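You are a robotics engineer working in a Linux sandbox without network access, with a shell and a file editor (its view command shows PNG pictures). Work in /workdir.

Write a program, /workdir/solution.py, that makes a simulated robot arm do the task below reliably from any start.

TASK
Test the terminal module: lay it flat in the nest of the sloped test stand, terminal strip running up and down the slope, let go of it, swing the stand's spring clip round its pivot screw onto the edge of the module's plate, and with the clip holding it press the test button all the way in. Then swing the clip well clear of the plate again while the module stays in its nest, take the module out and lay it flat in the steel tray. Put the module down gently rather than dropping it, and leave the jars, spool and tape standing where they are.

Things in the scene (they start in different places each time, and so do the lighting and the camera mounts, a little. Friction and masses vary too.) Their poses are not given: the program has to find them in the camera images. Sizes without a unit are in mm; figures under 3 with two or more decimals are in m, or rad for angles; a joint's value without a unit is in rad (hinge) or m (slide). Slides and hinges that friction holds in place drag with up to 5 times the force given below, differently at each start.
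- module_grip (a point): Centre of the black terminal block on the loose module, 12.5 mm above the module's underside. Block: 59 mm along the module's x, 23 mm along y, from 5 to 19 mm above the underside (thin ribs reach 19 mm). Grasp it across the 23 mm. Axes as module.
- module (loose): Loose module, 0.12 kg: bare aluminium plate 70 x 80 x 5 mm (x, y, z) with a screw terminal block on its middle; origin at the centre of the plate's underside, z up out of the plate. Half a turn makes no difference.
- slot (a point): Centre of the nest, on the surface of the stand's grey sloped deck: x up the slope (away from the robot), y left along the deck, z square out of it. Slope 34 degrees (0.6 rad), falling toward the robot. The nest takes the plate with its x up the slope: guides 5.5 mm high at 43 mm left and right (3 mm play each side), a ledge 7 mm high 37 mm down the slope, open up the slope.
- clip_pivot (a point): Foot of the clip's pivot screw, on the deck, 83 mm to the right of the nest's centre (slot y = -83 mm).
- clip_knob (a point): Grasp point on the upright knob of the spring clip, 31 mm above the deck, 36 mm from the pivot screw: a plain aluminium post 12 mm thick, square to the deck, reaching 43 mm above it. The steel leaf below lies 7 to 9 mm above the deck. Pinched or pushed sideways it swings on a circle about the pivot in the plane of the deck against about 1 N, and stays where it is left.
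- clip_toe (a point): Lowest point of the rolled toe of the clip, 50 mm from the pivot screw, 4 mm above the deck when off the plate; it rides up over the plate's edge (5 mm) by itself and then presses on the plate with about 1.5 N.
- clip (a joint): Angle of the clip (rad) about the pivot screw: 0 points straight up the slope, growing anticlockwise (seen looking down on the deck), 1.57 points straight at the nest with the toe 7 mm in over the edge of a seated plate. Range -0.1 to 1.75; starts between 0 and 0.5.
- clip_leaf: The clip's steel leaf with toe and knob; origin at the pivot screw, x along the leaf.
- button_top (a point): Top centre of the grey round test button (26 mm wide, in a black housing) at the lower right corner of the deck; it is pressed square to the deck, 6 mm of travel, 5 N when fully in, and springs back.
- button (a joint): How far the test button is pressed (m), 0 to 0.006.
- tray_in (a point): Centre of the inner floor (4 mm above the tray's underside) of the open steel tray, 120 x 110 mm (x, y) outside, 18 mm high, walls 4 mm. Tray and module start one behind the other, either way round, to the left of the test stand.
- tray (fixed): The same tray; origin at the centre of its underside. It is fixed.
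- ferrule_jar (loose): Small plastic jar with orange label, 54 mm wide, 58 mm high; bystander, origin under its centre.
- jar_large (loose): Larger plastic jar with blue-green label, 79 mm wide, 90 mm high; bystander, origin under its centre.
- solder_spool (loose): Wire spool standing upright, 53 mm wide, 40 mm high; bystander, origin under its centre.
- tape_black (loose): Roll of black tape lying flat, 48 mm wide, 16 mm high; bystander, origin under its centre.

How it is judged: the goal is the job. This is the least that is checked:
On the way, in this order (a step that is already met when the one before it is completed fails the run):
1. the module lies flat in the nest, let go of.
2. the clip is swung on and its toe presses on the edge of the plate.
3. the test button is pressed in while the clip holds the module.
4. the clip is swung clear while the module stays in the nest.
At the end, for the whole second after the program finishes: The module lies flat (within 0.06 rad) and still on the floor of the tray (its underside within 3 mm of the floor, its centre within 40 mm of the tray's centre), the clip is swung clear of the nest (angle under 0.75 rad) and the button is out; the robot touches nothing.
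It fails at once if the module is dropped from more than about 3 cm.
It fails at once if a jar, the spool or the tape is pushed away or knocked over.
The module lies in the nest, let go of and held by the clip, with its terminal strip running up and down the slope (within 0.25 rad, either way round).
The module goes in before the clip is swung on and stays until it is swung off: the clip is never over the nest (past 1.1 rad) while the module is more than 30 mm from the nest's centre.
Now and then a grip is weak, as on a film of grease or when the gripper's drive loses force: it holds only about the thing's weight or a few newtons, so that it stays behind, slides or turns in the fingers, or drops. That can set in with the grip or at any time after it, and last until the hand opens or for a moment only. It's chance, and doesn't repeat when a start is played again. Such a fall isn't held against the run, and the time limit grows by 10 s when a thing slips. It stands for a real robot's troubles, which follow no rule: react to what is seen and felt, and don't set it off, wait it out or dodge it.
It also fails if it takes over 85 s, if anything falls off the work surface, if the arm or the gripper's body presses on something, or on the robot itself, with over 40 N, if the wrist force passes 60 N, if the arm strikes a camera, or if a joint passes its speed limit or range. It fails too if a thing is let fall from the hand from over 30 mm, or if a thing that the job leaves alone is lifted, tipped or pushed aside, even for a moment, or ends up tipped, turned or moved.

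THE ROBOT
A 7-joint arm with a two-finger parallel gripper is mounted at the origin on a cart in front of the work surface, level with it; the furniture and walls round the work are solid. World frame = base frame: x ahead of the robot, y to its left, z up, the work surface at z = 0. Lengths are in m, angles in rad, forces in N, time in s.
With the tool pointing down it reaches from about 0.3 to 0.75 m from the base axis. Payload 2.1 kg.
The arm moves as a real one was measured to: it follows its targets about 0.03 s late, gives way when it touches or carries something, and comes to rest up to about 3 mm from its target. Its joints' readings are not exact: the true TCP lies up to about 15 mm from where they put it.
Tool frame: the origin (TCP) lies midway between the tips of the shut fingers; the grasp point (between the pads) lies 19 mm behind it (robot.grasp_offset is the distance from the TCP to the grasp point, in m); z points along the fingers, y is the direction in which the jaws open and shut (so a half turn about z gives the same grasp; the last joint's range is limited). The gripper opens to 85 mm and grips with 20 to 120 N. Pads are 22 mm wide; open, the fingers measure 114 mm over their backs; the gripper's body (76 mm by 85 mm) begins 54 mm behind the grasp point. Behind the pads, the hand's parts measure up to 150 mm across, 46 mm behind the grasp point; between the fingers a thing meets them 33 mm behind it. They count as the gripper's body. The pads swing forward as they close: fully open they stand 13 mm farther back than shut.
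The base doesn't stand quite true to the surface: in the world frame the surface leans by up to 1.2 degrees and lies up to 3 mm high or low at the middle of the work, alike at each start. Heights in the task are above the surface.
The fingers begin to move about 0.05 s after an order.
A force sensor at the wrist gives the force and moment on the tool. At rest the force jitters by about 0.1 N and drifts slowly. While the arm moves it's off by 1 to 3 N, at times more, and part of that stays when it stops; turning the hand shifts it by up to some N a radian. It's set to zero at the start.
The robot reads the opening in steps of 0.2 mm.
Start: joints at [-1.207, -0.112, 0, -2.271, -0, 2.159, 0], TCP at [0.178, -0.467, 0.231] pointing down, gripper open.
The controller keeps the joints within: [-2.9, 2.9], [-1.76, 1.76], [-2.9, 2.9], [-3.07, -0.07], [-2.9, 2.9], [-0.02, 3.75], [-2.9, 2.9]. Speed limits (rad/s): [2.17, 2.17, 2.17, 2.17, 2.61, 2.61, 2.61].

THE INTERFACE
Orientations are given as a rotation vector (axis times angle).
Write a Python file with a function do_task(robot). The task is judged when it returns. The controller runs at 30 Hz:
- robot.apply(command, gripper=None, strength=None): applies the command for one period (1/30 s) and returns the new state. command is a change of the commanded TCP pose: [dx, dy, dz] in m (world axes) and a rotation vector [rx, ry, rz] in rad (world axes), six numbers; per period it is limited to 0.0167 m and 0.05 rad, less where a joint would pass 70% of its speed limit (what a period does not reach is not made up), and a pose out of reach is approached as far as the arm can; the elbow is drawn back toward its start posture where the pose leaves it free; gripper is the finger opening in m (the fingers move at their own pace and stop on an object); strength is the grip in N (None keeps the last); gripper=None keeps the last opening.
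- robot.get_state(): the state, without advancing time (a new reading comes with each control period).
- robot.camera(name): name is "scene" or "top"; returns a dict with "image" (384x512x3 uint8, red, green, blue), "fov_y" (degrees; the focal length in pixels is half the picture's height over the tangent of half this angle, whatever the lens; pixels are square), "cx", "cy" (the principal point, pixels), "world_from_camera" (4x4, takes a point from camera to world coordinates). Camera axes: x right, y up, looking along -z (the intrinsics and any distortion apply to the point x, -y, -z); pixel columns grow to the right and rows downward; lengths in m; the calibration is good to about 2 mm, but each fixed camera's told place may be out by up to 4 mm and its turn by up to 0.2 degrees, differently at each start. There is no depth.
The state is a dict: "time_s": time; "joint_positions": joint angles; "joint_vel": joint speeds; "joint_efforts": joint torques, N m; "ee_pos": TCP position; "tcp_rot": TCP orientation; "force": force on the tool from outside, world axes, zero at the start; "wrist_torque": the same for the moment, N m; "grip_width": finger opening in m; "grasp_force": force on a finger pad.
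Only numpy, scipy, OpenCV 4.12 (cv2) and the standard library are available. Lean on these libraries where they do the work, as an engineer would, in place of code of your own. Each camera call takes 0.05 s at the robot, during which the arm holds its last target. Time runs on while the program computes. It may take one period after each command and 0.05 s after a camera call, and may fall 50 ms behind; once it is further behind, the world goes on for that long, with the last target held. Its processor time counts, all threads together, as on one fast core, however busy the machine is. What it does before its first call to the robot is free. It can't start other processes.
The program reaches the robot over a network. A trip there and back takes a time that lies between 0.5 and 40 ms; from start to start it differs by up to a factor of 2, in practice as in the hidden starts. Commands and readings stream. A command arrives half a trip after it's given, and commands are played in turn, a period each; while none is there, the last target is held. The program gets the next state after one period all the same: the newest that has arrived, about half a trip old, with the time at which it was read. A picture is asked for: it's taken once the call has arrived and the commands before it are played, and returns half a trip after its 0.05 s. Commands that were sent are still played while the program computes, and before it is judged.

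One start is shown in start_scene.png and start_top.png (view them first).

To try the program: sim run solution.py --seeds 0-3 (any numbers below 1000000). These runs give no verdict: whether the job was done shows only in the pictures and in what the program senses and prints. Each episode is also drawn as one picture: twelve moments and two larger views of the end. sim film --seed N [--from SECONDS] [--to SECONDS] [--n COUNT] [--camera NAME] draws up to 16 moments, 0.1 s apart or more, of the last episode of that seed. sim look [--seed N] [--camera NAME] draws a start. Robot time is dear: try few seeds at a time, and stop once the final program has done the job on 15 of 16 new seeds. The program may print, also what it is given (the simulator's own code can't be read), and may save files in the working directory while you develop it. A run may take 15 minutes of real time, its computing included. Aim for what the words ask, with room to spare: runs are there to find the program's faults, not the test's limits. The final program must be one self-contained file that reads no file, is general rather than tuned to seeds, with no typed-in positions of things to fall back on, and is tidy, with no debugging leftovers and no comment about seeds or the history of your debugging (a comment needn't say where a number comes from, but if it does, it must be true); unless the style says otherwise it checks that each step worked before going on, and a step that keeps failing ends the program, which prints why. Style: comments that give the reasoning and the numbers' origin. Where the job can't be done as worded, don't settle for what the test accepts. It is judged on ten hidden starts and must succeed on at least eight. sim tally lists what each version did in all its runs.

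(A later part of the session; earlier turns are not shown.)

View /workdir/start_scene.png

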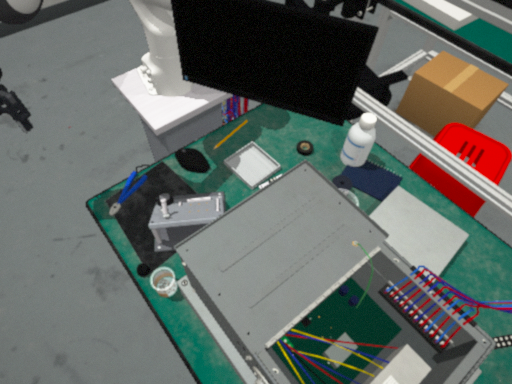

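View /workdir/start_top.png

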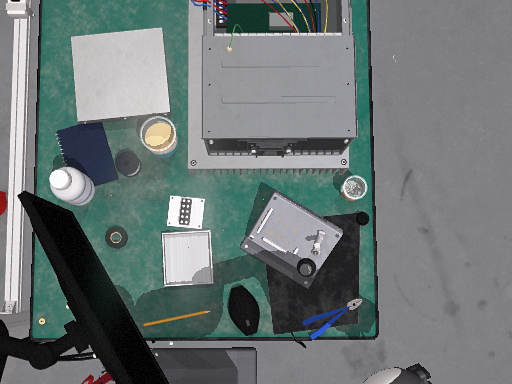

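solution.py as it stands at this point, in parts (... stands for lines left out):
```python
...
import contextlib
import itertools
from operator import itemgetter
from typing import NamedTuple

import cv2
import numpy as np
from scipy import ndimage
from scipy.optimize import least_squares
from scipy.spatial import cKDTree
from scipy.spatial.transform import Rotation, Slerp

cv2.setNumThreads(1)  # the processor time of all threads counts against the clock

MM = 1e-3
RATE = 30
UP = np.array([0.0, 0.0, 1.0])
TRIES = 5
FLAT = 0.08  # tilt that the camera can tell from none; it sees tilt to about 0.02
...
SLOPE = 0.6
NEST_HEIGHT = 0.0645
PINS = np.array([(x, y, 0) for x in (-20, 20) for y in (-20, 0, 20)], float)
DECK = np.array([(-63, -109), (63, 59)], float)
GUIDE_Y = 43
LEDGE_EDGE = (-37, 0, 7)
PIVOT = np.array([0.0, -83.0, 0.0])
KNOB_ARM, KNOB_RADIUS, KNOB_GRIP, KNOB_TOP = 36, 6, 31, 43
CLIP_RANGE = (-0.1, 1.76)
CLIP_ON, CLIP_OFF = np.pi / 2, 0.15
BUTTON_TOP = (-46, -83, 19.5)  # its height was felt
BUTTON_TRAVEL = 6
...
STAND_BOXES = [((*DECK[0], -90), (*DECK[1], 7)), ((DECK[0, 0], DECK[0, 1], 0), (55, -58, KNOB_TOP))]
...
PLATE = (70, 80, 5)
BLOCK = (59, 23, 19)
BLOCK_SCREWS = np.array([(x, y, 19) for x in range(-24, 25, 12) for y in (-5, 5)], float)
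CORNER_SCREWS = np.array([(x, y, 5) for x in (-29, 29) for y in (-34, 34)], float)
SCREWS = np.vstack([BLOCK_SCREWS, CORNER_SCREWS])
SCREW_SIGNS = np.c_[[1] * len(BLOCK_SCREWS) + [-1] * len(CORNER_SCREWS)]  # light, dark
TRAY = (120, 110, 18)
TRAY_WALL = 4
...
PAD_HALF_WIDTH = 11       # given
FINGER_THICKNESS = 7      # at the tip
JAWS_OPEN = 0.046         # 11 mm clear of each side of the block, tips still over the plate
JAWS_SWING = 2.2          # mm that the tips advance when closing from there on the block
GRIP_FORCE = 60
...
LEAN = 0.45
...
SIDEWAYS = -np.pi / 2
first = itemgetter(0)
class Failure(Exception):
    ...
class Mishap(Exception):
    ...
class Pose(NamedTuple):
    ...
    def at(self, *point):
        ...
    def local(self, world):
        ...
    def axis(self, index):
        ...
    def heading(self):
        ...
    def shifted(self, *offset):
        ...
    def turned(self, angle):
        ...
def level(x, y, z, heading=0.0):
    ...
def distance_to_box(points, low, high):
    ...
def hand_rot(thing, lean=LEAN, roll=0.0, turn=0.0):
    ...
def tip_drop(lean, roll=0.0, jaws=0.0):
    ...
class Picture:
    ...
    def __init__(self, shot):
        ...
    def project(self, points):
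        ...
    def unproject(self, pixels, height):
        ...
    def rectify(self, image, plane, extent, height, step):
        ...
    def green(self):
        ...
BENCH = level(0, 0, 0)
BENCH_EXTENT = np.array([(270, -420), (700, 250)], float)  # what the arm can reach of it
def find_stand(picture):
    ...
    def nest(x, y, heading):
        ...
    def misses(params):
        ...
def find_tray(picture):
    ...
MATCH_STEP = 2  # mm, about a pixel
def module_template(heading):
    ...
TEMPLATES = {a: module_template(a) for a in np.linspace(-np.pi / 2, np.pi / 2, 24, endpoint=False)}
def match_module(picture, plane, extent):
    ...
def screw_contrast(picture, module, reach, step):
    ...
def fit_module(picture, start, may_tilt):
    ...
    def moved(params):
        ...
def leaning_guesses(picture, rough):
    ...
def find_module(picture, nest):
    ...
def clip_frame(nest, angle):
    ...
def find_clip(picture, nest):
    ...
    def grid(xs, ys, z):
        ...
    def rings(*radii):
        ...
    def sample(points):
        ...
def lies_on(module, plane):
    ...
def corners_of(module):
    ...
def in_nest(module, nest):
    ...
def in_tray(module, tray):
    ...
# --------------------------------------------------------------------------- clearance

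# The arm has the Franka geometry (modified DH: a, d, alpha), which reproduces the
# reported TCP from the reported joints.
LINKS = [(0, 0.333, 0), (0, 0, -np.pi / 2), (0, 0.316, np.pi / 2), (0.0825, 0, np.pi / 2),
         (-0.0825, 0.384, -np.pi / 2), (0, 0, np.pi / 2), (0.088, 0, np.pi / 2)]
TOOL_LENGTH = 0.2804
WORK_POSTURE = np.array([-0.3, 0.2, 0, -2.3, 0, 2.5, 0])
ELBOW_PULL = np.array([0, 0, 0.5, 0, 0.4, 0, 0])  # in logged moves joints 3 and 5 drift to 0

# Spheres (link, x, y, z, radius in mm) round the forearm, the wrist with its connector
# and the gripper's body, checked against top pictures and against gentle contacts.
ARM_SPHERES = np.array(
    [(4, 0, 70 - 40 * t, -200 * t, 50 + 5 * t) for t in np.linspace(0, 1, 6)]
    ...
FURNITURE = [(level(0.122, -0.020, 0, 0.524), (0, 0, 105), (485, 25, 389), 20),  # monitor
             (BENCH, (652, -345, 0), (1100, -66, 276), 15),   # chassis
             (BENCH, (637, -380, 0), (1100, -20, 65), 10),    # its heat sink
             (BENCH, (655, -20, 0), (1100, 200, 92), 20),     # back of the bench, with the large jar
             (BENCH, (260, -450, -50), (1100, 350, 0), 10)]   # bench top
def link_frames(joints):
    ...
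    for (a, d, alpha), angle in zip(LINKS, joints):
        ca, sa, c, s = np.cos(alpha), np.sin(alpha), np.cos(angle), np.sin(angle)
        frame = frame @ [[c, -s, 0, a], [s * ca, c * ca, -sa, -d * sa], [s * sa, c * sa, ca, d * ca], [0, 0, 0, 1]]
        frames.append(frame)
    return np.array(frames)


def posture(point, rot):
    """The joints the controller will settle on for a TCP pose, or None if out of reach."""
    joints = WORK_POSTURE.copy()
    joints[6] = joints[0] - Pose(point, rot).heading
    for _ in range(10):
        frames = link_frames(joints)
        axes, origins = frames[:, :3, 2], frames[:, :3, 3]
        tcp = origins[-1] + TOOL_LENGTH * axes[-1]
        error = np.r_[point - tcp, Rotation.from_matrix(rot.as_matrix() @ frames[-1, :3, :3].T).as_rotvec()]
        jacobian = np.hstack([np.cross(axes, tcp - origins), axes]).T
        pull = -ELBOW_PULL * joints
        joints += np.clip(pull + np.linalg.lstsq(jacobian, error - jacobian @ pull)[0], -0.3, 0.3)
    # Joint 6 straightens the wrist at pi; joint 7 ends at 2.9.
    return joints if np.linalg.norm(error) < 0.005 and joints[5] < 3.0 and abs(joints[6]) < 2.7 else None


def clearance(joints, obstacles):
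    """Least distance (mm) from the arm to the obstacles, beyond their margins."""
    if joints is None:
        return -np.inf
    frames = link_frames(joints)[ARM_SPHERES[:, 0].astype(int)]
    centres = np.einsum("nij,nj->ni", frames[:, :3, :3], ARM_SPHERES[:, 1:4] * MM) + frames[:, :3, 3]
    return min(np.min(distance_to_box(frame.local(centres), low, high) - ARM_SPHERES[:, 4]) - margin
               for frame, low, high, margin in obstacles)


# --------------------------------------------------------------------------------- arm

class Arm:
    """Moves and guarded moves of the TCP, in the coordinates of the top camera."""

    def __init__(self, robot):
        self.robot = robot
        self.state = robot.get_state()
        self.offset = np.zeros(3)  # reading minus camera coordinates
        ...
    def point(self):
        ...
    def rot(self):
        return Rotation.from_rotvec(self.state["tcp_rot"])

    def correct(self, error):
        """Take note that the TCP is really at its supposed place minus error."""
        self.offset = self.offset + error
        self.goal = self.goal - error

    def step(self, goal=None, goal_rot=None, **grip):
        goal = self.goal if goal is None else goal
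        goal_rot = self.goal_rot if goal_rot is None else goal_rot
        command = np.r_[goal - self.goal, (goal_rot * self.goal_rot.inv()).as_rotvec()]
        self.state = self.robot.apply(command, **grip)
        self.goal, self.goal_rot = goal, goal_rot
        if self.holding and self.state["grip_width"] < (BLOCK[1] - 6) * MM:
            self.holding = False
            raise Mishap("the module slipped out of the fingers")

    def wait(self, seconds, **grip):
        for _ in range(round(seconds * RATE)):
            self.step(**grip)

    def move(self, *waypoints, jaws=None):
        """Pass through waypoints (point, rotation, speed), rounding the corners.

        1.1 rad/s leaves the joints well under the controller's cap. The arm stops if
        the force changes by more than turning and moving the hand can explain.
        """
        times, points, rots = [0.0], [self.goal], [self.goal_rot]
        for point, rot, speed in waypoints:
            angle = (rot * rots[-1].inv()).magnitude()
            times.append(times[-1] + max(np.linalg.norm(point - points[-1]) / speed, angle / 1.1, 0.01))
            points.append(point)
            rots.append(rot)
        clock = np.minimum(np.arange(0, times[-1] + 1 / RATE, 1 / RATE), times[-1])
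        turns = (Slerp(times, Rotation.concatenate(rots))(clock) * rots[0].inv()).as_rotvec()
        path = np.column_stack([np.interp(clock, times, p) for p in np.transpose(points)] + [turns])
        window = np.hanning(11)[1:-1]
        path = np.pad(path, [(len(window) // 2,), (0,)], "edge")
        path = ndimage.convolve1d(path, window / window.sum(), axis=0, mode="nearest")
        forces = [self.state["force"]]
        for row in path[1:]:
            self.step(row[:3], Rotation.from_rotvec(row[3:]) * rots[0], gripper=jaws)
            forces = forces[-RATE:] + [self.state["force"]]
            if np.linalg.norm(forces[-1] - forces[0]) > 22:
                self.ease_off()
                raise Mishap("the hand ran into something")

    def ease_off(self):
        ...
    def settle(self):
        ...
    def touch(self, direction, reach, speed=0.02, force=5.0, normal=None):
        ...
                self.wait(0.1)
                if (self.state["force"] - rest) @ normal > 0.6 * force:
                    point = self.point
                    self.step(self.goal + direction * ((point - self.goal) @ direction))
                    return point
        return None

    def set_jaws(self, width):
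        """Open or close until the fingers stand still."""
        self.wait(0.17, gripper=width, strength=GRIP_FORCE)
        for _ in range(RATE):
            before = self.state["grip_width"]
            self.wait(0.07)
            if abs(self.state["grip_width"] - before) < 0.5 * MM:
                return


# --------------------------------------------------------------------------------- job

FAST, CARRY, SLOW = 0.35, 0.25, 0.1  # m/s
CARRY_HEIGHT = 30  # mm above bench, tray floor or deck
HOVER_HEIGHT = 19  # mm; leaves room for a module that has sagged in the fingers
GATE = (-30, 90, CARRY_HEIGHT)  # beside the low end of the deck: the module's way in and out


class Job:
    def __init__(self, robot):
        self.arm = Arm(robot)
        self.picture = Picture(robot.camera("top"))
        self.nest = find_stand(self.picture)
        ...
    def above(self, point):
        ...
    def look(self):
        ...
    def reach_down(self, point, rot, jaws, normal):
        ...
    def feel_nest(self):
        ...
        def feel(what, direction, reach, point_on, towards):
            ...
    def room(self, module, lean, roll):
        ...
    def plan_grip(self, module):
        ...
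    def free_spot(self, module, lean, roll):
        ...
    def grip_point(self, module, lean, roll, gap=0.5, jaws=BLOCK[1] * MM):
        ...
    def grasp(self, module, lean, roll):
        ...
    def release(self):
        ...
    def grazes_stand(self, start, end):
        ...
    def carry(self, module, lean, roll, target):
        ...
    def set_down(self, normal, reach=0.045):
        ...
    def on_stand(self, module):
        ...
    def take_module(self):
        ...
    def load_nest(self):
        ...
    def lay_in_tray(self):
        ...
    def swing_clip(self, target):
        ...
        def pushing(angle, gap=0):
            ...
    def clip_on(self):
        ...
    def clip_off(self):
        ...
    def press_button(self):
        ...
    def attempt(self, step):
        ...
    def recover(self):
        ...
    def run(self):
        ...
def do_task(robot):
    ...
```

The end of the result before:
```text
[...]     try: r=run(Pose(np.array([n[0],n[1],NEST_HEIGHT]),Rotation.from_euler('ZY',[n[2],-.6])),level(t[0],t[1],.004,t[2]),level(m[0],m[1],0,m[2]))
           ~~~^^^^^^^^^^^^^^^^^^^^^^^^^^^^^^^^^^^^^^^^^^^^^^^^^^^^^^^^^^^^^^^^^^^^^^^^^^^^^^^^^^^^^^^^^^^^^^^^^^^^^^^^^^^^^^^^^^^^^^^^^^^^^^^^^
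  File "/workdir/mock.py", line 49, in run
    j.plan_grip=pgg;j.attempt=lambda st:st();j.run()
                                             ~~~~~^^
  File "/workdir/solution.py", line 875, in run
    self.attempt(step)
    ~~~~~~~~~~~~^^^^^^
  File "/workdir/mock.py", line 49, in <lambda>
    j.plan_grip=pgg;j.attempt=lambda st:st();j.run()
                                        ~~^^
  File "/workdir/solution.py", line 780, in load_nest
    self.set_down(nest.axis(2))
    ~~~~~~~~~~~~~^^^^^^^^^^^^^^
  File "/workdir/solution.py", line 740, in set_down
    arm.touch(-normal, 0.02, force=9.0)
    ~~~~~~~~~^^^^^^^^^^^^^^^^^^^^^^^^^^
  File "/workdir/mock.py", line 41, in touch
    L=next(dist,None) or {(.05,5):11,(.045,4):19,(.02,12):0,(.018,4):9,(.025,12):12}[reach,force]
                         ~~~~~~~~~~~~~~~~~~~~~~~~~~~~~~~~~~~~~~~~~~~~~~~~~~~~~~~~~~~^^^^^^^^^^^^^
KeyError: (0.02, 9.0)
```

```bash
cd /workdir; sed -i 's/(\.02,12):0/(.02,9):0/' mock.py; OMP_NUM_THREADS=1 python3 mock.py 2 | cut -c1-200 &
sed -i "s/^SCEN=.*/SCEN={3516239:['wallout','turned'],3612687:['edge','wall']}/" scen_tail.py; cat solution.py dbg_tail.py scen_tail.py > scen.py; sim run scen.py --seeds 8,6; wait
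```

```text
[ 0.53  -0.185 -0.55 ] [ 0.545 -0.04   0.12 ] [ 0.415 -0.042  0.   ] grip (0.45, 0, True) t 38 clear [57 38 24 52 51 23] mod 11 speed 0.67 q1min -0.74 q6max 2.87 q7 1.4 rot 0.037 occ 0.042
[ 0.53 -0.24 -0.87] [ 0.445 -0.04   0.12 ] [ 0.552  0.02  -0.35 ] grip (0.1, 0, False) t 43 clear [33 22 12 26 50 36] mod 9 speed 0.61 q1min -0.74 q6max 2.84 q7 1.4 rot 0.037 occ 0.033
[ 0.47 -0.24 -0.55] [ 0.562 -0.04  -0.12 ] [ 0.446 -0.042  0.35 ] grip (0.45, 0, True) t 38 clear [45 26 13 51 51 36] mod 10 speed 0.63 q1min -0.87 q6max 2.89 q7 1.6 rot 0.037 occ 0.054
[ 0.53 -0.24 -0.55] [0.42 0.02 0.12] [0.567 0.02  0.35 ] grip (0, 0, False) t 44 clear [16 39 14 32 50 36] mod 11 speed 0.60 q1min -0.78 q6max 2.84 q7 1.5 rot 0.037 occ 0.048
[ 0.47  -0.185 -0.55 ] [ 0.545 -0.04  -0.12 ] [0.446 0.02  0.35 ] grip (0.6, 0.08, False) t 44 clear [24 10 30 54 45 28] mod 6 speed 0.64 q1min -0.78 q6max 2.93 q7 1.5 rot 0.037 occ 0.049
[ 0.53 -0.24 -0.87] [ 0.445 -0.04   0.12 ] [ 0.567 -0.042  0.   ] grip (-0.1, 0, False) t 44 clear [32 17  4 23 50 36] mod 12 speed 0.61 q1min -0.74 q6max 2.84 q7 1.6 rot 0.037 occ 0.033
[ 0.53 -0.24 -0.87] [ 0.545 -0.04  -0.12 ] [ 0.446 -0.042  0.   ] grip (0.45, 0, True) t 38 clear [73 28 30 64 51 36] mod 9 speed 0.61 q1min -0.80 q6max 2.84 q7 1.1 rot 0.037 occ 0.033
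[ 0.53 -0.24 -0.87] [0.42 0.02 0.12] [ 0.567 -0.042  0.   ] grip (-0.1, 0, False) t 44 clear [32 24 14 34 50 36] mod 12 speed 0.61 q1min -0.74 q6max 2.84 q7 1.6 rot 0.037 occ 0.033
[ 0.53 -0.24 -0.87] [ 0.562 -0.04   0.12 ] [ 0.415 -0.042  0.   ] grip (0.45, 0, True) t 38 clear [60 19  8 39 51 36] mod 12 speed 0.61 q1min -0.80 q6max 2.84 q7 1.1 rot 0.037 occ 0.033
[ 0.53  -0.185 -0.87 ] [ 0.42  0.02 -0.12] [ 0.552 -0.042  0.35 ] grip (0, 0, False) t 44 clear [48 20 10 32 50 20] mod 9 speed 0.65 q1min -0.65 q6max 2.86 q7 1.4 rot 0.037 occ 0.028
[ 0.53  -0.185 -0.87 ] [ 0.562 -0.04  -0.12 ] [ 0.415 -0.042  0.   ] grip (0.45, 0, True) t 38 clear [59 21 13 49 51 30] mod 11 speed 0.65 q1min -0.75 q6max 2.86 q7 1.1 rot 0.037 occ 0.028
[ 0.47 -0.24 -0.87] [ 0.445 -0.04  -0.12 ] [ 0.567 -0.042  0.35 ] grip (-0.1, 0, False) t 44 clear [49 19  4 32 50 36] mod 11 speed 0.60 q1min -0.79 q6max 2.91 q7 1.5 rot 0.037 occ 0.038
seed 8: ran (44.7 s, 0.6 s of it while the program computed)
  peaks (forces smoothed over 0.04 s; joint_speed as a share of its limit): {'wrist_N': 11.02, 'joint_speed': 0.75}
  printed:
      3.1 /feel_nest/touch (array([-0.3,  7.2,  5.9]), 'dF 19')
      5.2 /feel_nest/touch (array([ 0.5, 41.4,  7.2]), 'dF 7')
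      7.2 /feel_nest/touch (array([-27.3,   9.8,   6.6]), 'dF 8')
      7.2 /feel_nest [8.6 0.5 6. ]
      7.2 /plan_grip (array([ 0.441, -0.022,  0.   ]), np.float64(-0.09), (0.45, 0), True)
     10.3 /grasp/touch (array([435.4, -23. ,   4.7]), 'dF 6')
     10.9 /grasp (21.1, 62.7)
     13.7 /touch (array([539.7, -79.3,  27.7]), 'dF 9')
    SCENARIO wallout
     15.7 /look clip 0.07 nest [-40.  116.  -36.4] -0.549 tray [  1.4 -73.    7.8] tilt [ 0.02 -0.25  0.97]
     15.7 /load_nest/plan_grip (array([ 0.543, -0.09 ,  0.012]), np.float64(-1.13), (-0.1, 0), False)
     19.5 /load_nest/grasp/touch (array([543.9, -93.3,  16.9]), 'dF 7')
     20.1 /load_nest/grasp (21.3, 61.4)
     23.3 /load_nest/touch (array([537.6, -21.3,  12.8]), 'dF 7')
     23.9 /load_nest/touch (array([538.3, -21.5,  10.9]), 'dF 11')
     26.3 /load_nest/grasp/touch (array([538.4, -15.3,  10.5]), 'dF 9')
     27.0 /load_nest/grasp (21.1, 63.1)
     30.9 /load_nest/touch (array([ 1.6, -0.2, 10.8]), 'dF 9')
     31.5 /load_nest/touch (array([ 1.9, -0.5, 10.3]), 'dF 13')
     32.6 /load_nest/touch (array([-3.5,  0.1, 11.2]), 'dF 5')
     34.1 /load_nest/look clip 0.07 nest [-2.2  0.7 -0. ] 0.002 tray [ -51.  -176.2   59.3] tilt [-0.46  0.33  0.83]
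     36.4 /grasp/touch (array([-9.1,  1. , 10.8]), 'dF 9')
     37.0 /grasp (21.1, 61.8)
    SCENARIO turned
     39.5 /load_nest/touch (array([ 0.6,  0.1, 22. ]), 'dF 6')
     40.5 /load_nest/touch (array([ 0.8, -0. , 11.5]), 'dF 12')
     41.7 /load_nest/touch (array([-6.3,  0.3, 12.9]), 'dF 5')
     43.2 /load_nest/look clip 0.07 nest [-2.3  1.  -0. ] 0.004 tray [ -51.  -175.9   59.2] tilt [-0.46  0.33  0.83]
    done
    log 3516239 min clearance (-19, 13.5, '/touch') min q1 -0.74
seed 6: stopped at 18.22 s: the force at the wrist passed 60 N (18.22 s, 0.28 s of it while the program computed)
  peaks (forces smoothed over 0.04 s; joint_speed as a share of its limit): {'wrist_N': 61.2, 'joint_speed': 0.78}
  printed:
      3.0 /feel_nest/touch (array([-0.2,  7. ,  7.7]), 'dF 18')
      5.2 /feel_nest/touch (array([ 0.5, 41. ,  7.2]), 'dF 7')
      7.2 /feel_nest/touch (array([-29.1,   9.9,   6.6]), 'dF 8')
      7.2 /feel_nest [6.4 0.9 6.3]
      7.2 /plan_grip (array([ 0.445, -0.009,  0.   ]), np.float64(-0.12), (0.45, 0), True)
     10.4 /grasp/touch (array([440.1,  -9.4,   4.4]), 'dF 6')
     11.0 /grasp (21.1, 62.7)
     13.7 /touch (array([-40.9,  77. ,  16.2]), 'dF 10')
    SCENARIO edge
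     15.5 /look clip 0.47 nest [-73.2  76.8  -2. ] -0.712 tray [-57.4 -89.7  17.5] tilt [0.  0.6 0.8]
     15.5 /load_nest/plan_grip (array([ 0.51 , -0.133,  0.022]), np.float64(-1.61), (0.45, 0), True)
     17.9 /load_nest/grasp/touch (array([-58.8,  48.7,  20.3]), 'dF 7')
    load_nest: the hand ran into something
    log 3612687 min clearance (21, 10.3, '/grasp/touch') min q1 -0.67
seed 6 drawn, picture: /workdir/pics/film_34_6.png
seed 8 drawn, picture: /workdir/pics/film_34_8.png
2 run
```

```bash
cd /workdir; python3 - <<'E'
import pickle,numpy as np
from scipy.spatial.transform import Rotation as R
d=pickle.load(open('data/run_3612687.pkl','rb'));L=d['log']
p=L[0]['ee_pos'].copy();r=R.from_rotvec(L[0]['tcp_rot'])
for i,l in enumerate(L):
    p=p+l['c'][:3];r=R.from_rotvec(l['c'][3:])*r
    if l['time_s']>15.4 and (i%2==0 or l['time_s']>17.7): print('%.2f'%l['time_s'],((l['ee_pos']-d['offset'])*1e3).round(0),'cmd-meas',((p-l['ee_pos'])*1e3).round(0),(r*R.from_rotvec(l['tcp_rot']).inv()).as_rotvec().round(2),'F',l['force'].round(0),(l['joint_vel']).round(1),l['joint_positions'][4:].round(2),l['tag'][-12:])
E
```

View /workdir/pics/film_34_6.png

```text
15.47 [ 368. -383.  143.] cmd-meas [4. 4. 0.] [ 0.01 -0.    0.01] F [-4. -3.  0.] [-0.3  0.2  0.   0.3  0.1 -0.3 -0.3] [ 0.32  2.21 -0.32] /look
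15.81 [ 373. -380.  143.] cmd-meas [-1.  1.  0.] [ 0. -0.  0.] F [-2.  0.  1.] [-0. -0. -0.  0.  0.  0. -0.] [ 0.32  2.21 -0.32] /load_nest
15.88 [ 372. -381.  143.] cmd-meas [1. 4. 0.] [-0.  0. -0.] F [-2. -0.  1.] [-0. -0.  0. -0.  0. -0.  0.] [ 0.32  2.21 -0.32] /load_nest
15.94 [ 373. -380.  143.] cmd-meas [ 5. 12.  0.] [-0.01  0.   -0.03] F [-3. -2.  1.] [-0.  -0.1  0.1 -0.1 -0.   0.1  0.4] [ 0.32  2.21 -0.31] /load_nest
16.01 [ 377. -374.  143.] cmd-meas [ 9. 23.  0.] [-0.03  0.01 -0.05] F [-3. -3.  1.] [ 0.1 -0.3  0.3 -0.4 -0.1  0.4  1. ] [ 0.32  2.22 -0.26] /load_nest
16.07 [ 385. -360.  144.] cmd-meas [11. 30. -0.] [-0.04  0.01 -0.06] F [-4. -3.  2.] [ 0.4 -0.5  0.3 -0.7 -0.3  0.8  1.7] [ 0.3   2.26 -0.17] /load_nest
16.14 [ 397. -337.  144.] cmd-meas [10. 27. -1.] [-0.04  0.01 -0.06] F [-2. -1.  1.] [ 0.7 -0.6  0.3 -0.9 -0.5  0.9  2. ] [ 0.28  2.32 -0.05] /load_nest
16.21 [ 410. -311.  145.] cmd-meas [ 7. 22. -1.] [-0.03  0.01 -0.07] F [0. 1. 2.] [ 0.6 -0.5  0.3 -0.7 -0.5  0.7  2. ] [0.24 2.38 0.09] /load_nest
16.27 [ 419. -289.  145.] cmd-meas [ 8. 21. -1.] [-0.04  0.01 -0.08] F [1. 2. 0.] [ 0.4 -0.3  0.3 -0.5 -0.5  0.5  1.8] [0.21 2.42 0.22] /load_nest
16.34 [ 425. -274.  144.] cmd-meas [13. 27. -0.] [-0.04  0.01 -0.09] F [-1.  1. -0.] [ 0.2 -0.2  0.3 -0.3 -0.5  0.4  1.7] [0.18 2.45 0.33] /load_nest
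16.41 [ 431. -262.  143.] cmd-meas [17. 36.  0.] [-0.05  0.01 -0.11] F [-1. -1. -0.] [ 0.2 -0.1  0.3 -0.2 -0.6  0.3  1.7] [0.14 2.47 0.45] /load_nest
16.48 [ 439. -248.  143.] cmd-meas [20. 43.  0.] [-0.05  0.02 -0.12] F [-0. -1.  0.] [ 0.3 -0.1  0.4 -0.1 -0.6  0.2  1.8] [0.1  2.49 0.56] /load_nest
16.54 [ 447. -231.  143.] cmd-meas [22. 47.  0.] [-0.06  0.02 -0.14] F [ 0. -1.  0.] [ 0.3 -0.1  0.4 -0.1 -0.6  0.1  1.9] [0.06 2.5  0.69] /load_nest
16.61 [ 455. -214.  143.] cmd-meas [24. 51.  0.] [-0.07  0.02 -0.16] F [ 0. -1. -1.] [ 0.3 -0.   0.4 -0.  -0.7  0.1  1.9] [0.01 2.51 0.81] /load_nest
16.68 [ 462. -198.  143.] cmd-meas [27. 56.  0.] [-0.07  0.02 -0.18] F [ 1.  0. -0.] [ 0.3  0.   0.3  0.  -0.7  0.   1.8] [-0.03  2.51  0.94] /load_nest
16.74 [ 469. -184.  144.] cmd-meas [31. 61. -1.] [-0.08  0.03 -0.19] F [ 1. -1. -0.] [ 0.3  0.   0.3  0.1 -0.6 -0.   1.8] [-0.07  2.51  1.06] /load_nest
16.81 [ 475. -169.  144.] cmd-meas [31. 60. -6.] [-0.08  0.03 -0.19] F [ 0. -0.  0.] [ 0.3  0.1  0.3  0.2 -0.6 -0.2  1.8] [-0.12  2.5   1.18] /load_nest
16.88 [ 482. -154.  141.] cmd-meas [ 28.  52. -15.] [-0.07  0.02 -0.16] F [2. 2. 3.] [ 0.3  0.3  0.3  0.2 -0.6 -0.1  1.4] [-0.16  2.49  1.29] /load_nest
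16.94 [ 487. -143.  132.] cmd-meas [ 24.  41. -22.] [-0.06  0.01 -0.15] F [3. 3. 4.] [ 0.2  0.5  0.1  0.1 -0.3  0.2  0.7] [-0.19  2.49  1.36] /load_nest
17.01 [ 488. -140.  115.] cmd-meas [ 23.  39. -22.] [-0.06  0.01 -0.14] F [1. 1. 1.] [-0.   0.6 -0.1 -0.1 -0.2  0.7  0.1] [-0.2   2.53  1.38] /load_nest
17.07 [ 486. -145.   95.] cmd-meas [ 24.  44. -18.] [-0.06  0.01 -0.14] F [ 0. -1.  0.] [-0.1  0.7 -0.2 -0.1 -0.2  0.8  0. ] [-0.22  2.58  1.39] /load_nest
17.14 [ 485. -151.   75.] cmd-meas [ 25.  49. -12.] [-0.06  0.01 -0.14] F [ 0. -2. -1.] [-0.1  0.6 -0.1 -0.1 -0.3  0.7  0.1] [-0.24  2.63  1.39] /load_nest
17.21 [ 485. -152.   60.] cmd-meas [25. 47. -7.] [-0.06  0.01 -0.14] F [-0. -2. -2.] [ 0.   0.5 -0.   0.  -0.2  0.5  0.2] [-0.25  2.67  1.41] /load_nest
17.27 [ 486. -151.   50.] cmd-meas [25. 44. -2.] [-0.06  0.01 -0.14] F [-2.  0.  4.] [ 0.1  0.3 -0.1  0.  -0.1  0.3  0.1] [-0.26  2.7   1.42] /load_nest
17.34 [ 489. -152.   49.] cmd-meas [21. 42. -4.] [-0.06  0.02 -0.15] F [1. 4. 4.] [ 0. -0. -0.  0. -0.  0. -0.] [-0.27  2.71  1.42] /load_nest
17.41 [ 489. -153.   49.] cmd-meas [21. 42. -4.] [-0.06  0.02 -0.15] F [2. 8. 7.] [ 0.  0. -0.  0. -0.  0. -0.] [-0.27  2.71  1.42] /load_nest
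17.48 [ 489. -153.   48.] cmd-meas [21. 42. -4.] [-0.06  0.02 -0.15] F [0. 7. 9.] [ 0.  0. -0.  0.  0. -0. -0.] [-0.27  2.71  1.42] /grasp/touch
17.54 [ 489. -153.   48.] cmd-meas [21. 42. -4.] [-0.05  0.02 -0.15] F [0. 7. 9.] [ 0. -0. -0. -0. -0. -0.  0.] [-0.27  2.71  1.42] /grasp/touch
17.61 [ 489. -153.   48.] cmd-meas [21. 42. -5.] [-0.05  0.02 -0.15] F [0. 7. 9.] [ 0. -0. -0.  0.  0. -0. -0.] [-0.27  2.71  1.42] /grasp/touch
17.68 [ 489. -153.   48.] cmd-meas [21. 41. -6.] [-0.05  0.02 -0.15] F [ 0.  8. 10.] [ 0.  0. -0. -0.  0.  0. -0.] [-0.27  2.71  1.42] /grasp/touch
17.71 [ 489. -153.   48.] cmd-meas [21. 41. -6.] [-0.05  0.02 -0.15] F [ 0.  9. 11.] [ 0.  0. -0. -0.  0.  0. -0.] [-0.27  2.71  1.42] /grasp/touch
17.74 [ 489. -153.   48.] cmd-meas [21. 41. -7.] [-0.05  0.02 -0.15] F [-0.  9. 13.] [ 0.  0. -0. -0.  0.  0. -0.] [-0.27  2.71  1.42] /grasp/touch
17.77 [ 490. -153.   48.] cmd-meas [21. 40. -7.] [-0.05  0.02 -0.15] F [-0. 10. 13.] [ 0.  0. -0. -0.  0.  0. -0.] [-0.27  2.71  1.42] /grasp/touch
17.81 [ 490. -153.   48.] cmd-meas [20. 40. -7.] [-0.05  0.02 -0.15] F [-0. 10. 14.] [ 0.  0. -0.  0.  0.  0. -0.] [-0.26  2.71  1.42] /grasp/touch
17.84 [ 490. -153.   48.] cmd-meas [20. 41. -7.] [-0.05  0.02 -0.15] F [-0. 10. 15.] [ 0.  0. -0.  0.  0.  0. -0.] [-0.26  2.71  1.42] /grasp/touch
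17.88 [ 490. -153.   48.] cmd-meas [20. 41. -7.] [-0.05  0.02 -0.15] F [ 0. 10. 15.] [ 0.  0. -0.  0.  0.  0. -0.] [-0.26  2.71  1.41] /grasp/touch
17.91 [ 491. -153.   48.] cmd-meas [ 20.  30. -22.] [-0.05  0.02 -0.15] F [-1. 10. 15.] [ 0.  0. -0.  0.  0. -0. -0.] [-0.26  2.71  1.41] /grasp/touch
17.94 [ 490. -154.   47.] cmd-meas [ 20.  30. -21.] [-0.05  0.02 -0.15] F [-3. 18. 26.] [ 0.   0.1 -0.   0.   0.   0.1 -0.1] [-0.26  2.72  1.41] d_nest/grasp
17.98 [ 492. -154.   46.] cmd-meas [ 18.  30. -20.] [-0.05  0.03 -0.15] F [-10.  26.  46.] [ 0.   0.1 -0.   0.   0.1  0.3 -0.2] [-0.26  2.72  1.41] d_nest/grasp
18.01 [ 493. -154.   46.] cmd-meas [ 10.  20. -13.] [-0.04  0.02 -0.1 ] F [-9. 25. 46.] [ 0.   0.1 -0.   0.   0.1  0.2 -0.1] [-0.26  2.73  1.4 ] d_nest/grasp
18.04 [ 494. -155.   46.] cmd-meas [ 3. 11. -6.] [-0.02  0.02 -0.06] F [-5. 26. 39.] [-0.1  0.   0.  -0.   0.1  0.1 -0.6] [-0.26  2.73  1.4 ] d_nest/grasp
18.07 [ 495. -156.   46.] cmd-meas [-3.  2.  0.] [-0.    0.01 -0.03] F [ 3. 30. 29.] [-0.3 -0.   0.2 -0.1  0.4  0.2 -1.3] [-0.25  2.74  1.36] d_nest/grasp
18.11 [ 495. -157.   46.] cmd-meas [-3.  3.  0.] [-0.01  0.01 -0.06] F [ 9. 34. 21.] [-0.6 -0.   0.4 -0.1  0.8  0.3 -1.7] [-0.23  2.75  1.31] over/release
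18.14 [ 495. -159.   47.] cmd-meas [-3.  5. -0.] [-0.02  0.02 -0.08] F [10. 29. 22.] [-0.7 -0.1  0.4 -0.1  0.9  0.3 -1.3] [-0.2   2.76  1.26] over/release
18.18 [ 493. -165.   47.] cmd-meas [-2. 11. -1.] [-0.03  0.02 -0.08] F [7. 6. 5.] [-0.6 -0.  -0.1 -0.1  0.3 -0.1 -0.5] [-0.18  2.76  1.23] over/release
```

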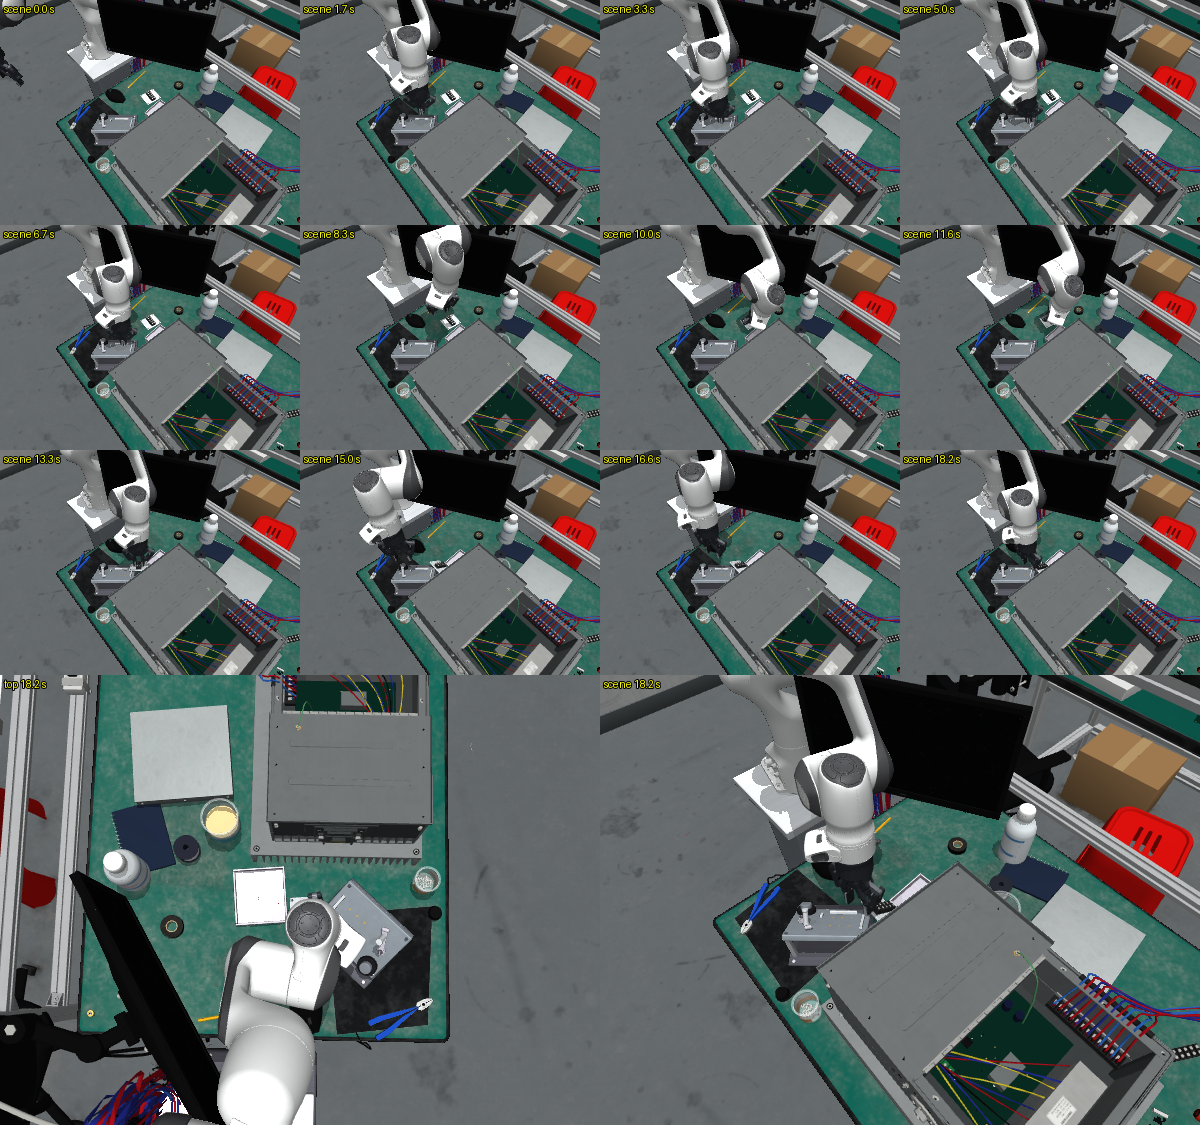

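```bash
cd /workdir; python3 - <<'E'
exec(open('ed.py').read())
between("def posture","def clearance",'''def kinematics(joints):
    """Position and rotation matrix of the TCP, and its Jacobian."""
    frames = link_frames(joints)
    axes, origins = frames[:, :3, 2], frames[:, :3, 3]
    tcp = origins[-1] + TOOL_LENGTH * axes[-1]
    return tcp, frames[-1, :3, :3], np.hstack([np.cross(axes, tcp - origins), axes]).T


def posture(point, rot):
    """The joints the controller will settle on for a TCP pose, or None if out of reach."""
    joints = WORK_POSTURE.copy()
    joints[6] = joints[0] - Pose(point, rot).heading
    for _ in range(10):
        tcp, matrix, jacobian = kinematics(joints)
        error = np.r_[point - tcp, Rotation.from_matrix(rot.as_matrix() @ matrix.T).as_rotvec()]
        pull = -ELBOW_PULL * joints
        joints += np.clip(pull + np.linalg.lstsq(jacobian, error - jacobian @ pull)[0], -0.3, 0.3)
    # Joint 6 straightens the wrist at pi; joint 7 ends at 2.9.
    return joints if np.linalg.norm(error) < 0.005 and joints[5] < 3.0 and abs(joints[6]) < 2.7 else None


''')
rep("WORK_POSTURE = ","SPEED_LIMITS = np.array([2.17] * 4 + [2.61] * 3)  # given\nWORK_POSTURE = ")
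between("    def step(self","    def wait",'''    def command_to(self, goal, goal_rot):
        return np.r_[goal - self.goal, (goal_rot * self.goal_rot.inv()).as_rotvec()]

    def step(self, goal=None, goal_rot=None, **grip):
        goal = self.goal if goal is None else goal
        goal_rot = self.goal_rot if goal_rot is None else goal_rot
        self.state = self.robot.apply(self.command_to(goal, goal_rot), **grip)
        self.goal, self.goal_rot = goal, goal_rot
        if self.holding and self.state["grip_width"] < (BLOCK[1] - 6) * MM:
            self.holding = False
            raise Mishap("the module slipped out of the fingers")

''')
between("    def move(self","    def set_jaws",'''    def plan(self, waypoints):
        """The pose for each period (a function, so fractions do too) and their number.

        The legs run at constant speed, and a 0.3 s filter rounds the corners.
        """
        times, points, rots = [0.0], [self.goal], [self.goal_rot]
        for point, rot, speed in waypoints:
            angle = (rot * rots[-1].inv()).magnitude()
            times.append(times[-1] + max(np.linalg.norm(point - points[-1]) / speed, angle / TURN_SPEED, 0.01))
            points.append(point)
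            rots.append(rot)
        clock = np.minimum(np.arange(0, times[-1] + 1 / RATE, 1 / RATE), times[-1])
        turns = (Slerp(times, Rotation.concatenate(rots))(clock) * rots[0].inv()).as_rotvec()
        path = np.column_stack([np.interp(clock, times, p) for p in np.transpose(points)] + [turns])
        window = np.hanning(11)[1:-1]
        path = np.pad(path, [(len(window) // 2,), (0,)], "edge")
        path = ndimage.convolve1d(path, window / window.sum(), axis=0, mode="nearest")
        curve = make_interp_spline(range(len(path)), path, k=1)
        return (lambda k: (curve(k)[:3], Rotation.from_rotvec(curve(k)[3:]) * rots[0])), len(path) - 1

    def move(self, *waypoints, jaws=None):
        """Pass through waypoints (point, rotation, speed); back off if something is hit."""
        pose_at, end = self.plan(waypoints)
        k, forces = 0.0, [self.state["force"]]
        while k < end:
            # The controller drops whatever would take a joint past 70% of its limit,
            # which would lose track of the goal, so the pace is held to 55%.
            jacobian = kinematics(self.state["joint_positions"])[2]
            speeds = np.linalg.lstsq(jacobian, self.command_to(*pose_at(min(k + 1, end))))[0] * RATE
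            k = min(k + 1 / max(1, np.abs(speeds / SPEED_LIMITS).max() / 0.55), end)
            self.step(*pose_at(k), gripper=jaws)
            # Turning and moving the hand shift the reading by up to about 10 N in a second.
            forces = forces[-RATE:] + [self.state["force"]]
            if np.linalg.norm(forces[-1] - forces[0]) > 20:
                for back in (1.5, 3, 4, 5, 5.5):
                    self.step(*pose_at(max(k - back, 0)))
                raise Mishap("the hand ran into something")

    def settle(self):
        """Come to rest in free space and trim away what friction leaves of the move."""
        self.wait(0.17)
        goal, goal_rot = self.goal, self.goal_rot
        self.goal, self.goal_rot = self.point, self.rot
        self.move((goal, goal_rot, SLOW))

    def touch(self, direction, reach, speed=0.02, force=5.0, normal=None):
        """Advance until something pushes back, then ease off; the TCP there, or None.

        A moving arm misreads the force by 1 to 3 N (given), hence the 5 N; a push that
        fades as soon as the arm stops was no contact.
        """
        normal = -direction if normal is None else normal
        self.wait(0.13)
        if np.linalg.norm(self.goal - self.point) > 0.012:
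            self.goal, self.goal_rot = self.point, self.rot
            raise Mishap("the arm is not where it was sent")
        rest = self.state["force"]
        for _ in range(int(reach / speed * RATE)):
            self.step(self.goal + direction * speed / RATE)
            if (self.state["force"] - rest) @ normal > force:
                self.wait(0.1)
                if (self.state["force"] - rest) @ normal > 0.6 * force:
                    point = self.point
                    self.step(self.goal + direction * ((point - self.goal) @ direction))
                    return point
        return None

''')
rep("FAST, CARRY, SLOW = 0.35, 0.25, 0.1  # m/s\n","")
rep("class Arm:","FAST, CARRY, SLOW = 0.35, 0.25, 0.1  # m/s\nTURN_SPEED = 1.1  # rad/s\n\n\nclass Arm:")
rep("from scipy.optimize","from scipy.interpolate import make_interp_spline\nfrom scipy.optimize")
save()
E
sed -i "s/^SCEN=.*/SCEN={3612687:['edge','wall']}/" scen_tail.py; cat solution.py dbg_tail.py scen_tail.py > scen.py; (OMP_NUM_THREADS=1 python3 mock.py 3 | cut -c1-200) & sim run scen.py --seeds 6; wait
```

```text
seed 6: ran (53.1 s, 0.47 s of it while the program computed)
  peaks (forces smoothed over 0.04 s; joint_speed as a share of its limit): {'wrist_N': 14.84, 'joint_speed': 0.68}
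  printed:
      3.0 /feel_nest/touch (array([-0.2,  7. ,  7.7]), 'dF 18')
      5.2 /feel_nest/touch (array([ 0.4, 40.9,  7.2]), 'dF 8')
      7.2 /feel_nest/touch (array([-29.1,   9.9,   6.6]), 'dF 8')
      7.2 /feel_nest [6.4 0.8 6.4]
      7.2 /plan_grip (array([ 0.445, -0.009,  0.   ]), np.float64(-0.12), (0.45, 0), True)
     10.4 /grasp/touch (array([440.1,  -9.4,   4.4]), 'dF 6')
     11.0 /grasp (21.1, 62.7)
     13.7 /touch (array([-40.9,  77. ,  16.2]), 'dF 10')
    SCENARIO edge
     15.5 /look clip 0.47 nest [-72.9  76.8  -1.9] -0.714 tray [-57.3 -89.8  17.8] tilt [0.  0.6 0.8]
     15.5 /load_nest/plan_grip (array([ 0.51 , -0.133,  0.022]), np.float64(-1.62), (0.45, 0), True)
     19.5 /load_nest/grasp/touch (array([ 509.6, -126.9,   23.7]), 'dF 6')
     20.2 /load_nest/grasp (21.3, 62.4)
     23.9 /load_nest/touch (array([ 2.1, -1.1, 11.2]), 'dF 8')
     24.5 /load_nest/touch (array([ 2.3, -1.2, 10.1]), 'dF 8')
     25.7 /load_nest/touch (array([-5.4, -0.4, 11. ]), 'dF 6')
     27.2 /load_nest/look clip 0.47 nest [-2.4  0.2 -0. ] -0.002 tray [ -74.9 -183.7   59.1] tilt [-0.42  0.38  0.83]
     27.2 /plan_grip (array([ 0.501, -0.228,  0.063]), np.float64(-0.74), (0.45, 0), True)
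     29.6 /grasp/touch (array([-6.3, -0.7,  7.9]), 'dF 9')
     30.2 /grasp (21.1, 61.8)
     33.5 /touch (array([554.6, -69.8,  27.4]), 'dF 18')
    SCENARIO wall
     35.7 /look clip 0.47 nest [-86.  154.3  -7.8] -0.351 tray [ -5.3 -31.8   5.5] tilt [-0.02  0.21  0.98]
     35.7 /lay_in_tray/plan_grip (array([ 0.557, -0.071,  0.01 ]), np.float64(-1.13), (0, 0), False)
     39.3 /lay_in_tray/grasp/touch (array([556.5, -70.3,  17.6]), 'dF 6')
     40.0 /lay_in_tray/grasp (21.3, 62.2)
     42.5 /lay_in_tray/touch (array([453.5, -82.9,   5.4]), 'dF 6')
     43.0 /lay_in_tray/touch (array([453.7, -82.8,   4.6]), 'dF 10')
     45.5 /lay_in_tray/grasp/touch (array([453.3, -78. ,   4.3]), 'dF 7')
     46.1 /lay_in_tray/grasp (20.9, 61.8)
     48.6 /lay_in_tray/touch (array([550.2, -35.6,  15. ]), 'dF 7')
     49.3 /lay_in_tray/touch (array([550.6, -35.5,  14.6]), 'dF 13')
     51.5 /lay_in_tray/look clip 0.47 nest [-111.5  176.7   -1.9] -0.723 tray [-5.3  1.3 -4. ] tilt [ 0. -0.  1.]
    done
    log 3612687 min clearance (-24, 32.6, '/touch') min q1 -0.83
seed 6 drawn, picture: /workdir/pics/film_35_6.png
1 run
Traceback (most recent call last):
  File "/workdir/mock.py", line 68, in <module>
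    try: r=run(Pose(np.array([n[0],n[1],NEST_HEIGHT]),Rotation.from_euler('ZY',[n[2],-.6])),level(t[0],t[1],.004,t[2]),level(m[0],m[1],0,m[2]))
           ~~~^^^^^^^^^^^^^^^^^^^^^^^^^^^^^^^^^^^^^^^^^^^^^^^^^^^^^^^^^^^^^^^^^^^^^^^^^^^^^^^^^^^^^^^^^^^^^^^^^^^^^^^^^^^^^^^^^^^^^^^^^^^^^^^^^
  File "/workdir/mock.py", line 49, in run
    j.plan_grip=pgg;j.attempt=lambda st:st();j.run()
                                             ~~~~~^^
  File "/workdir/solution.py", line 895, in run
    self.attempt(step)
    ~~~~~~~~~~~~^^^^^^
  File "/workdir/mock.py", line 49, in <lambda>
    j.plan_grip=pgg;j.attempt=lambda st:st();j.run()
                                        ~~^^
  File "/workdir/solution.py", line 628, in feel_nest
    self.reach_down(nest.at(0, 8, touching + 20), rot, 0.0, normal)
    ~~~~~~~~~~~~~~~^^^^^^^^^^^^^^^^^^^^^^^^^^^^^^^^^^^^^^^^^^^^^^^^
  File "/workdir/solution.py", line 608, in reach_down
    self.arm.move((self.above(self.arm.goal), self.arm.goal_rot, CARRY), (self.above(near), rot, FAST),
    ~~~~~~~~~~~~~^^^^^^^^^^^^^^^^^^^^^^^^^^^^^^^^^^^^^^^^^^^^^^^^^^^^^^^^^^^^^^^^^^^^^^^^^^^^^^^^^^^^^^
  File "/workdir/solution.py", line 517, in move
    jacobian = kinematics(self.state["joint_positions"])[2]
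                          ~~~~~~~~~~^^^^^^^^^^^^^^^^^^^
KeyError: 'joint_positions'
```

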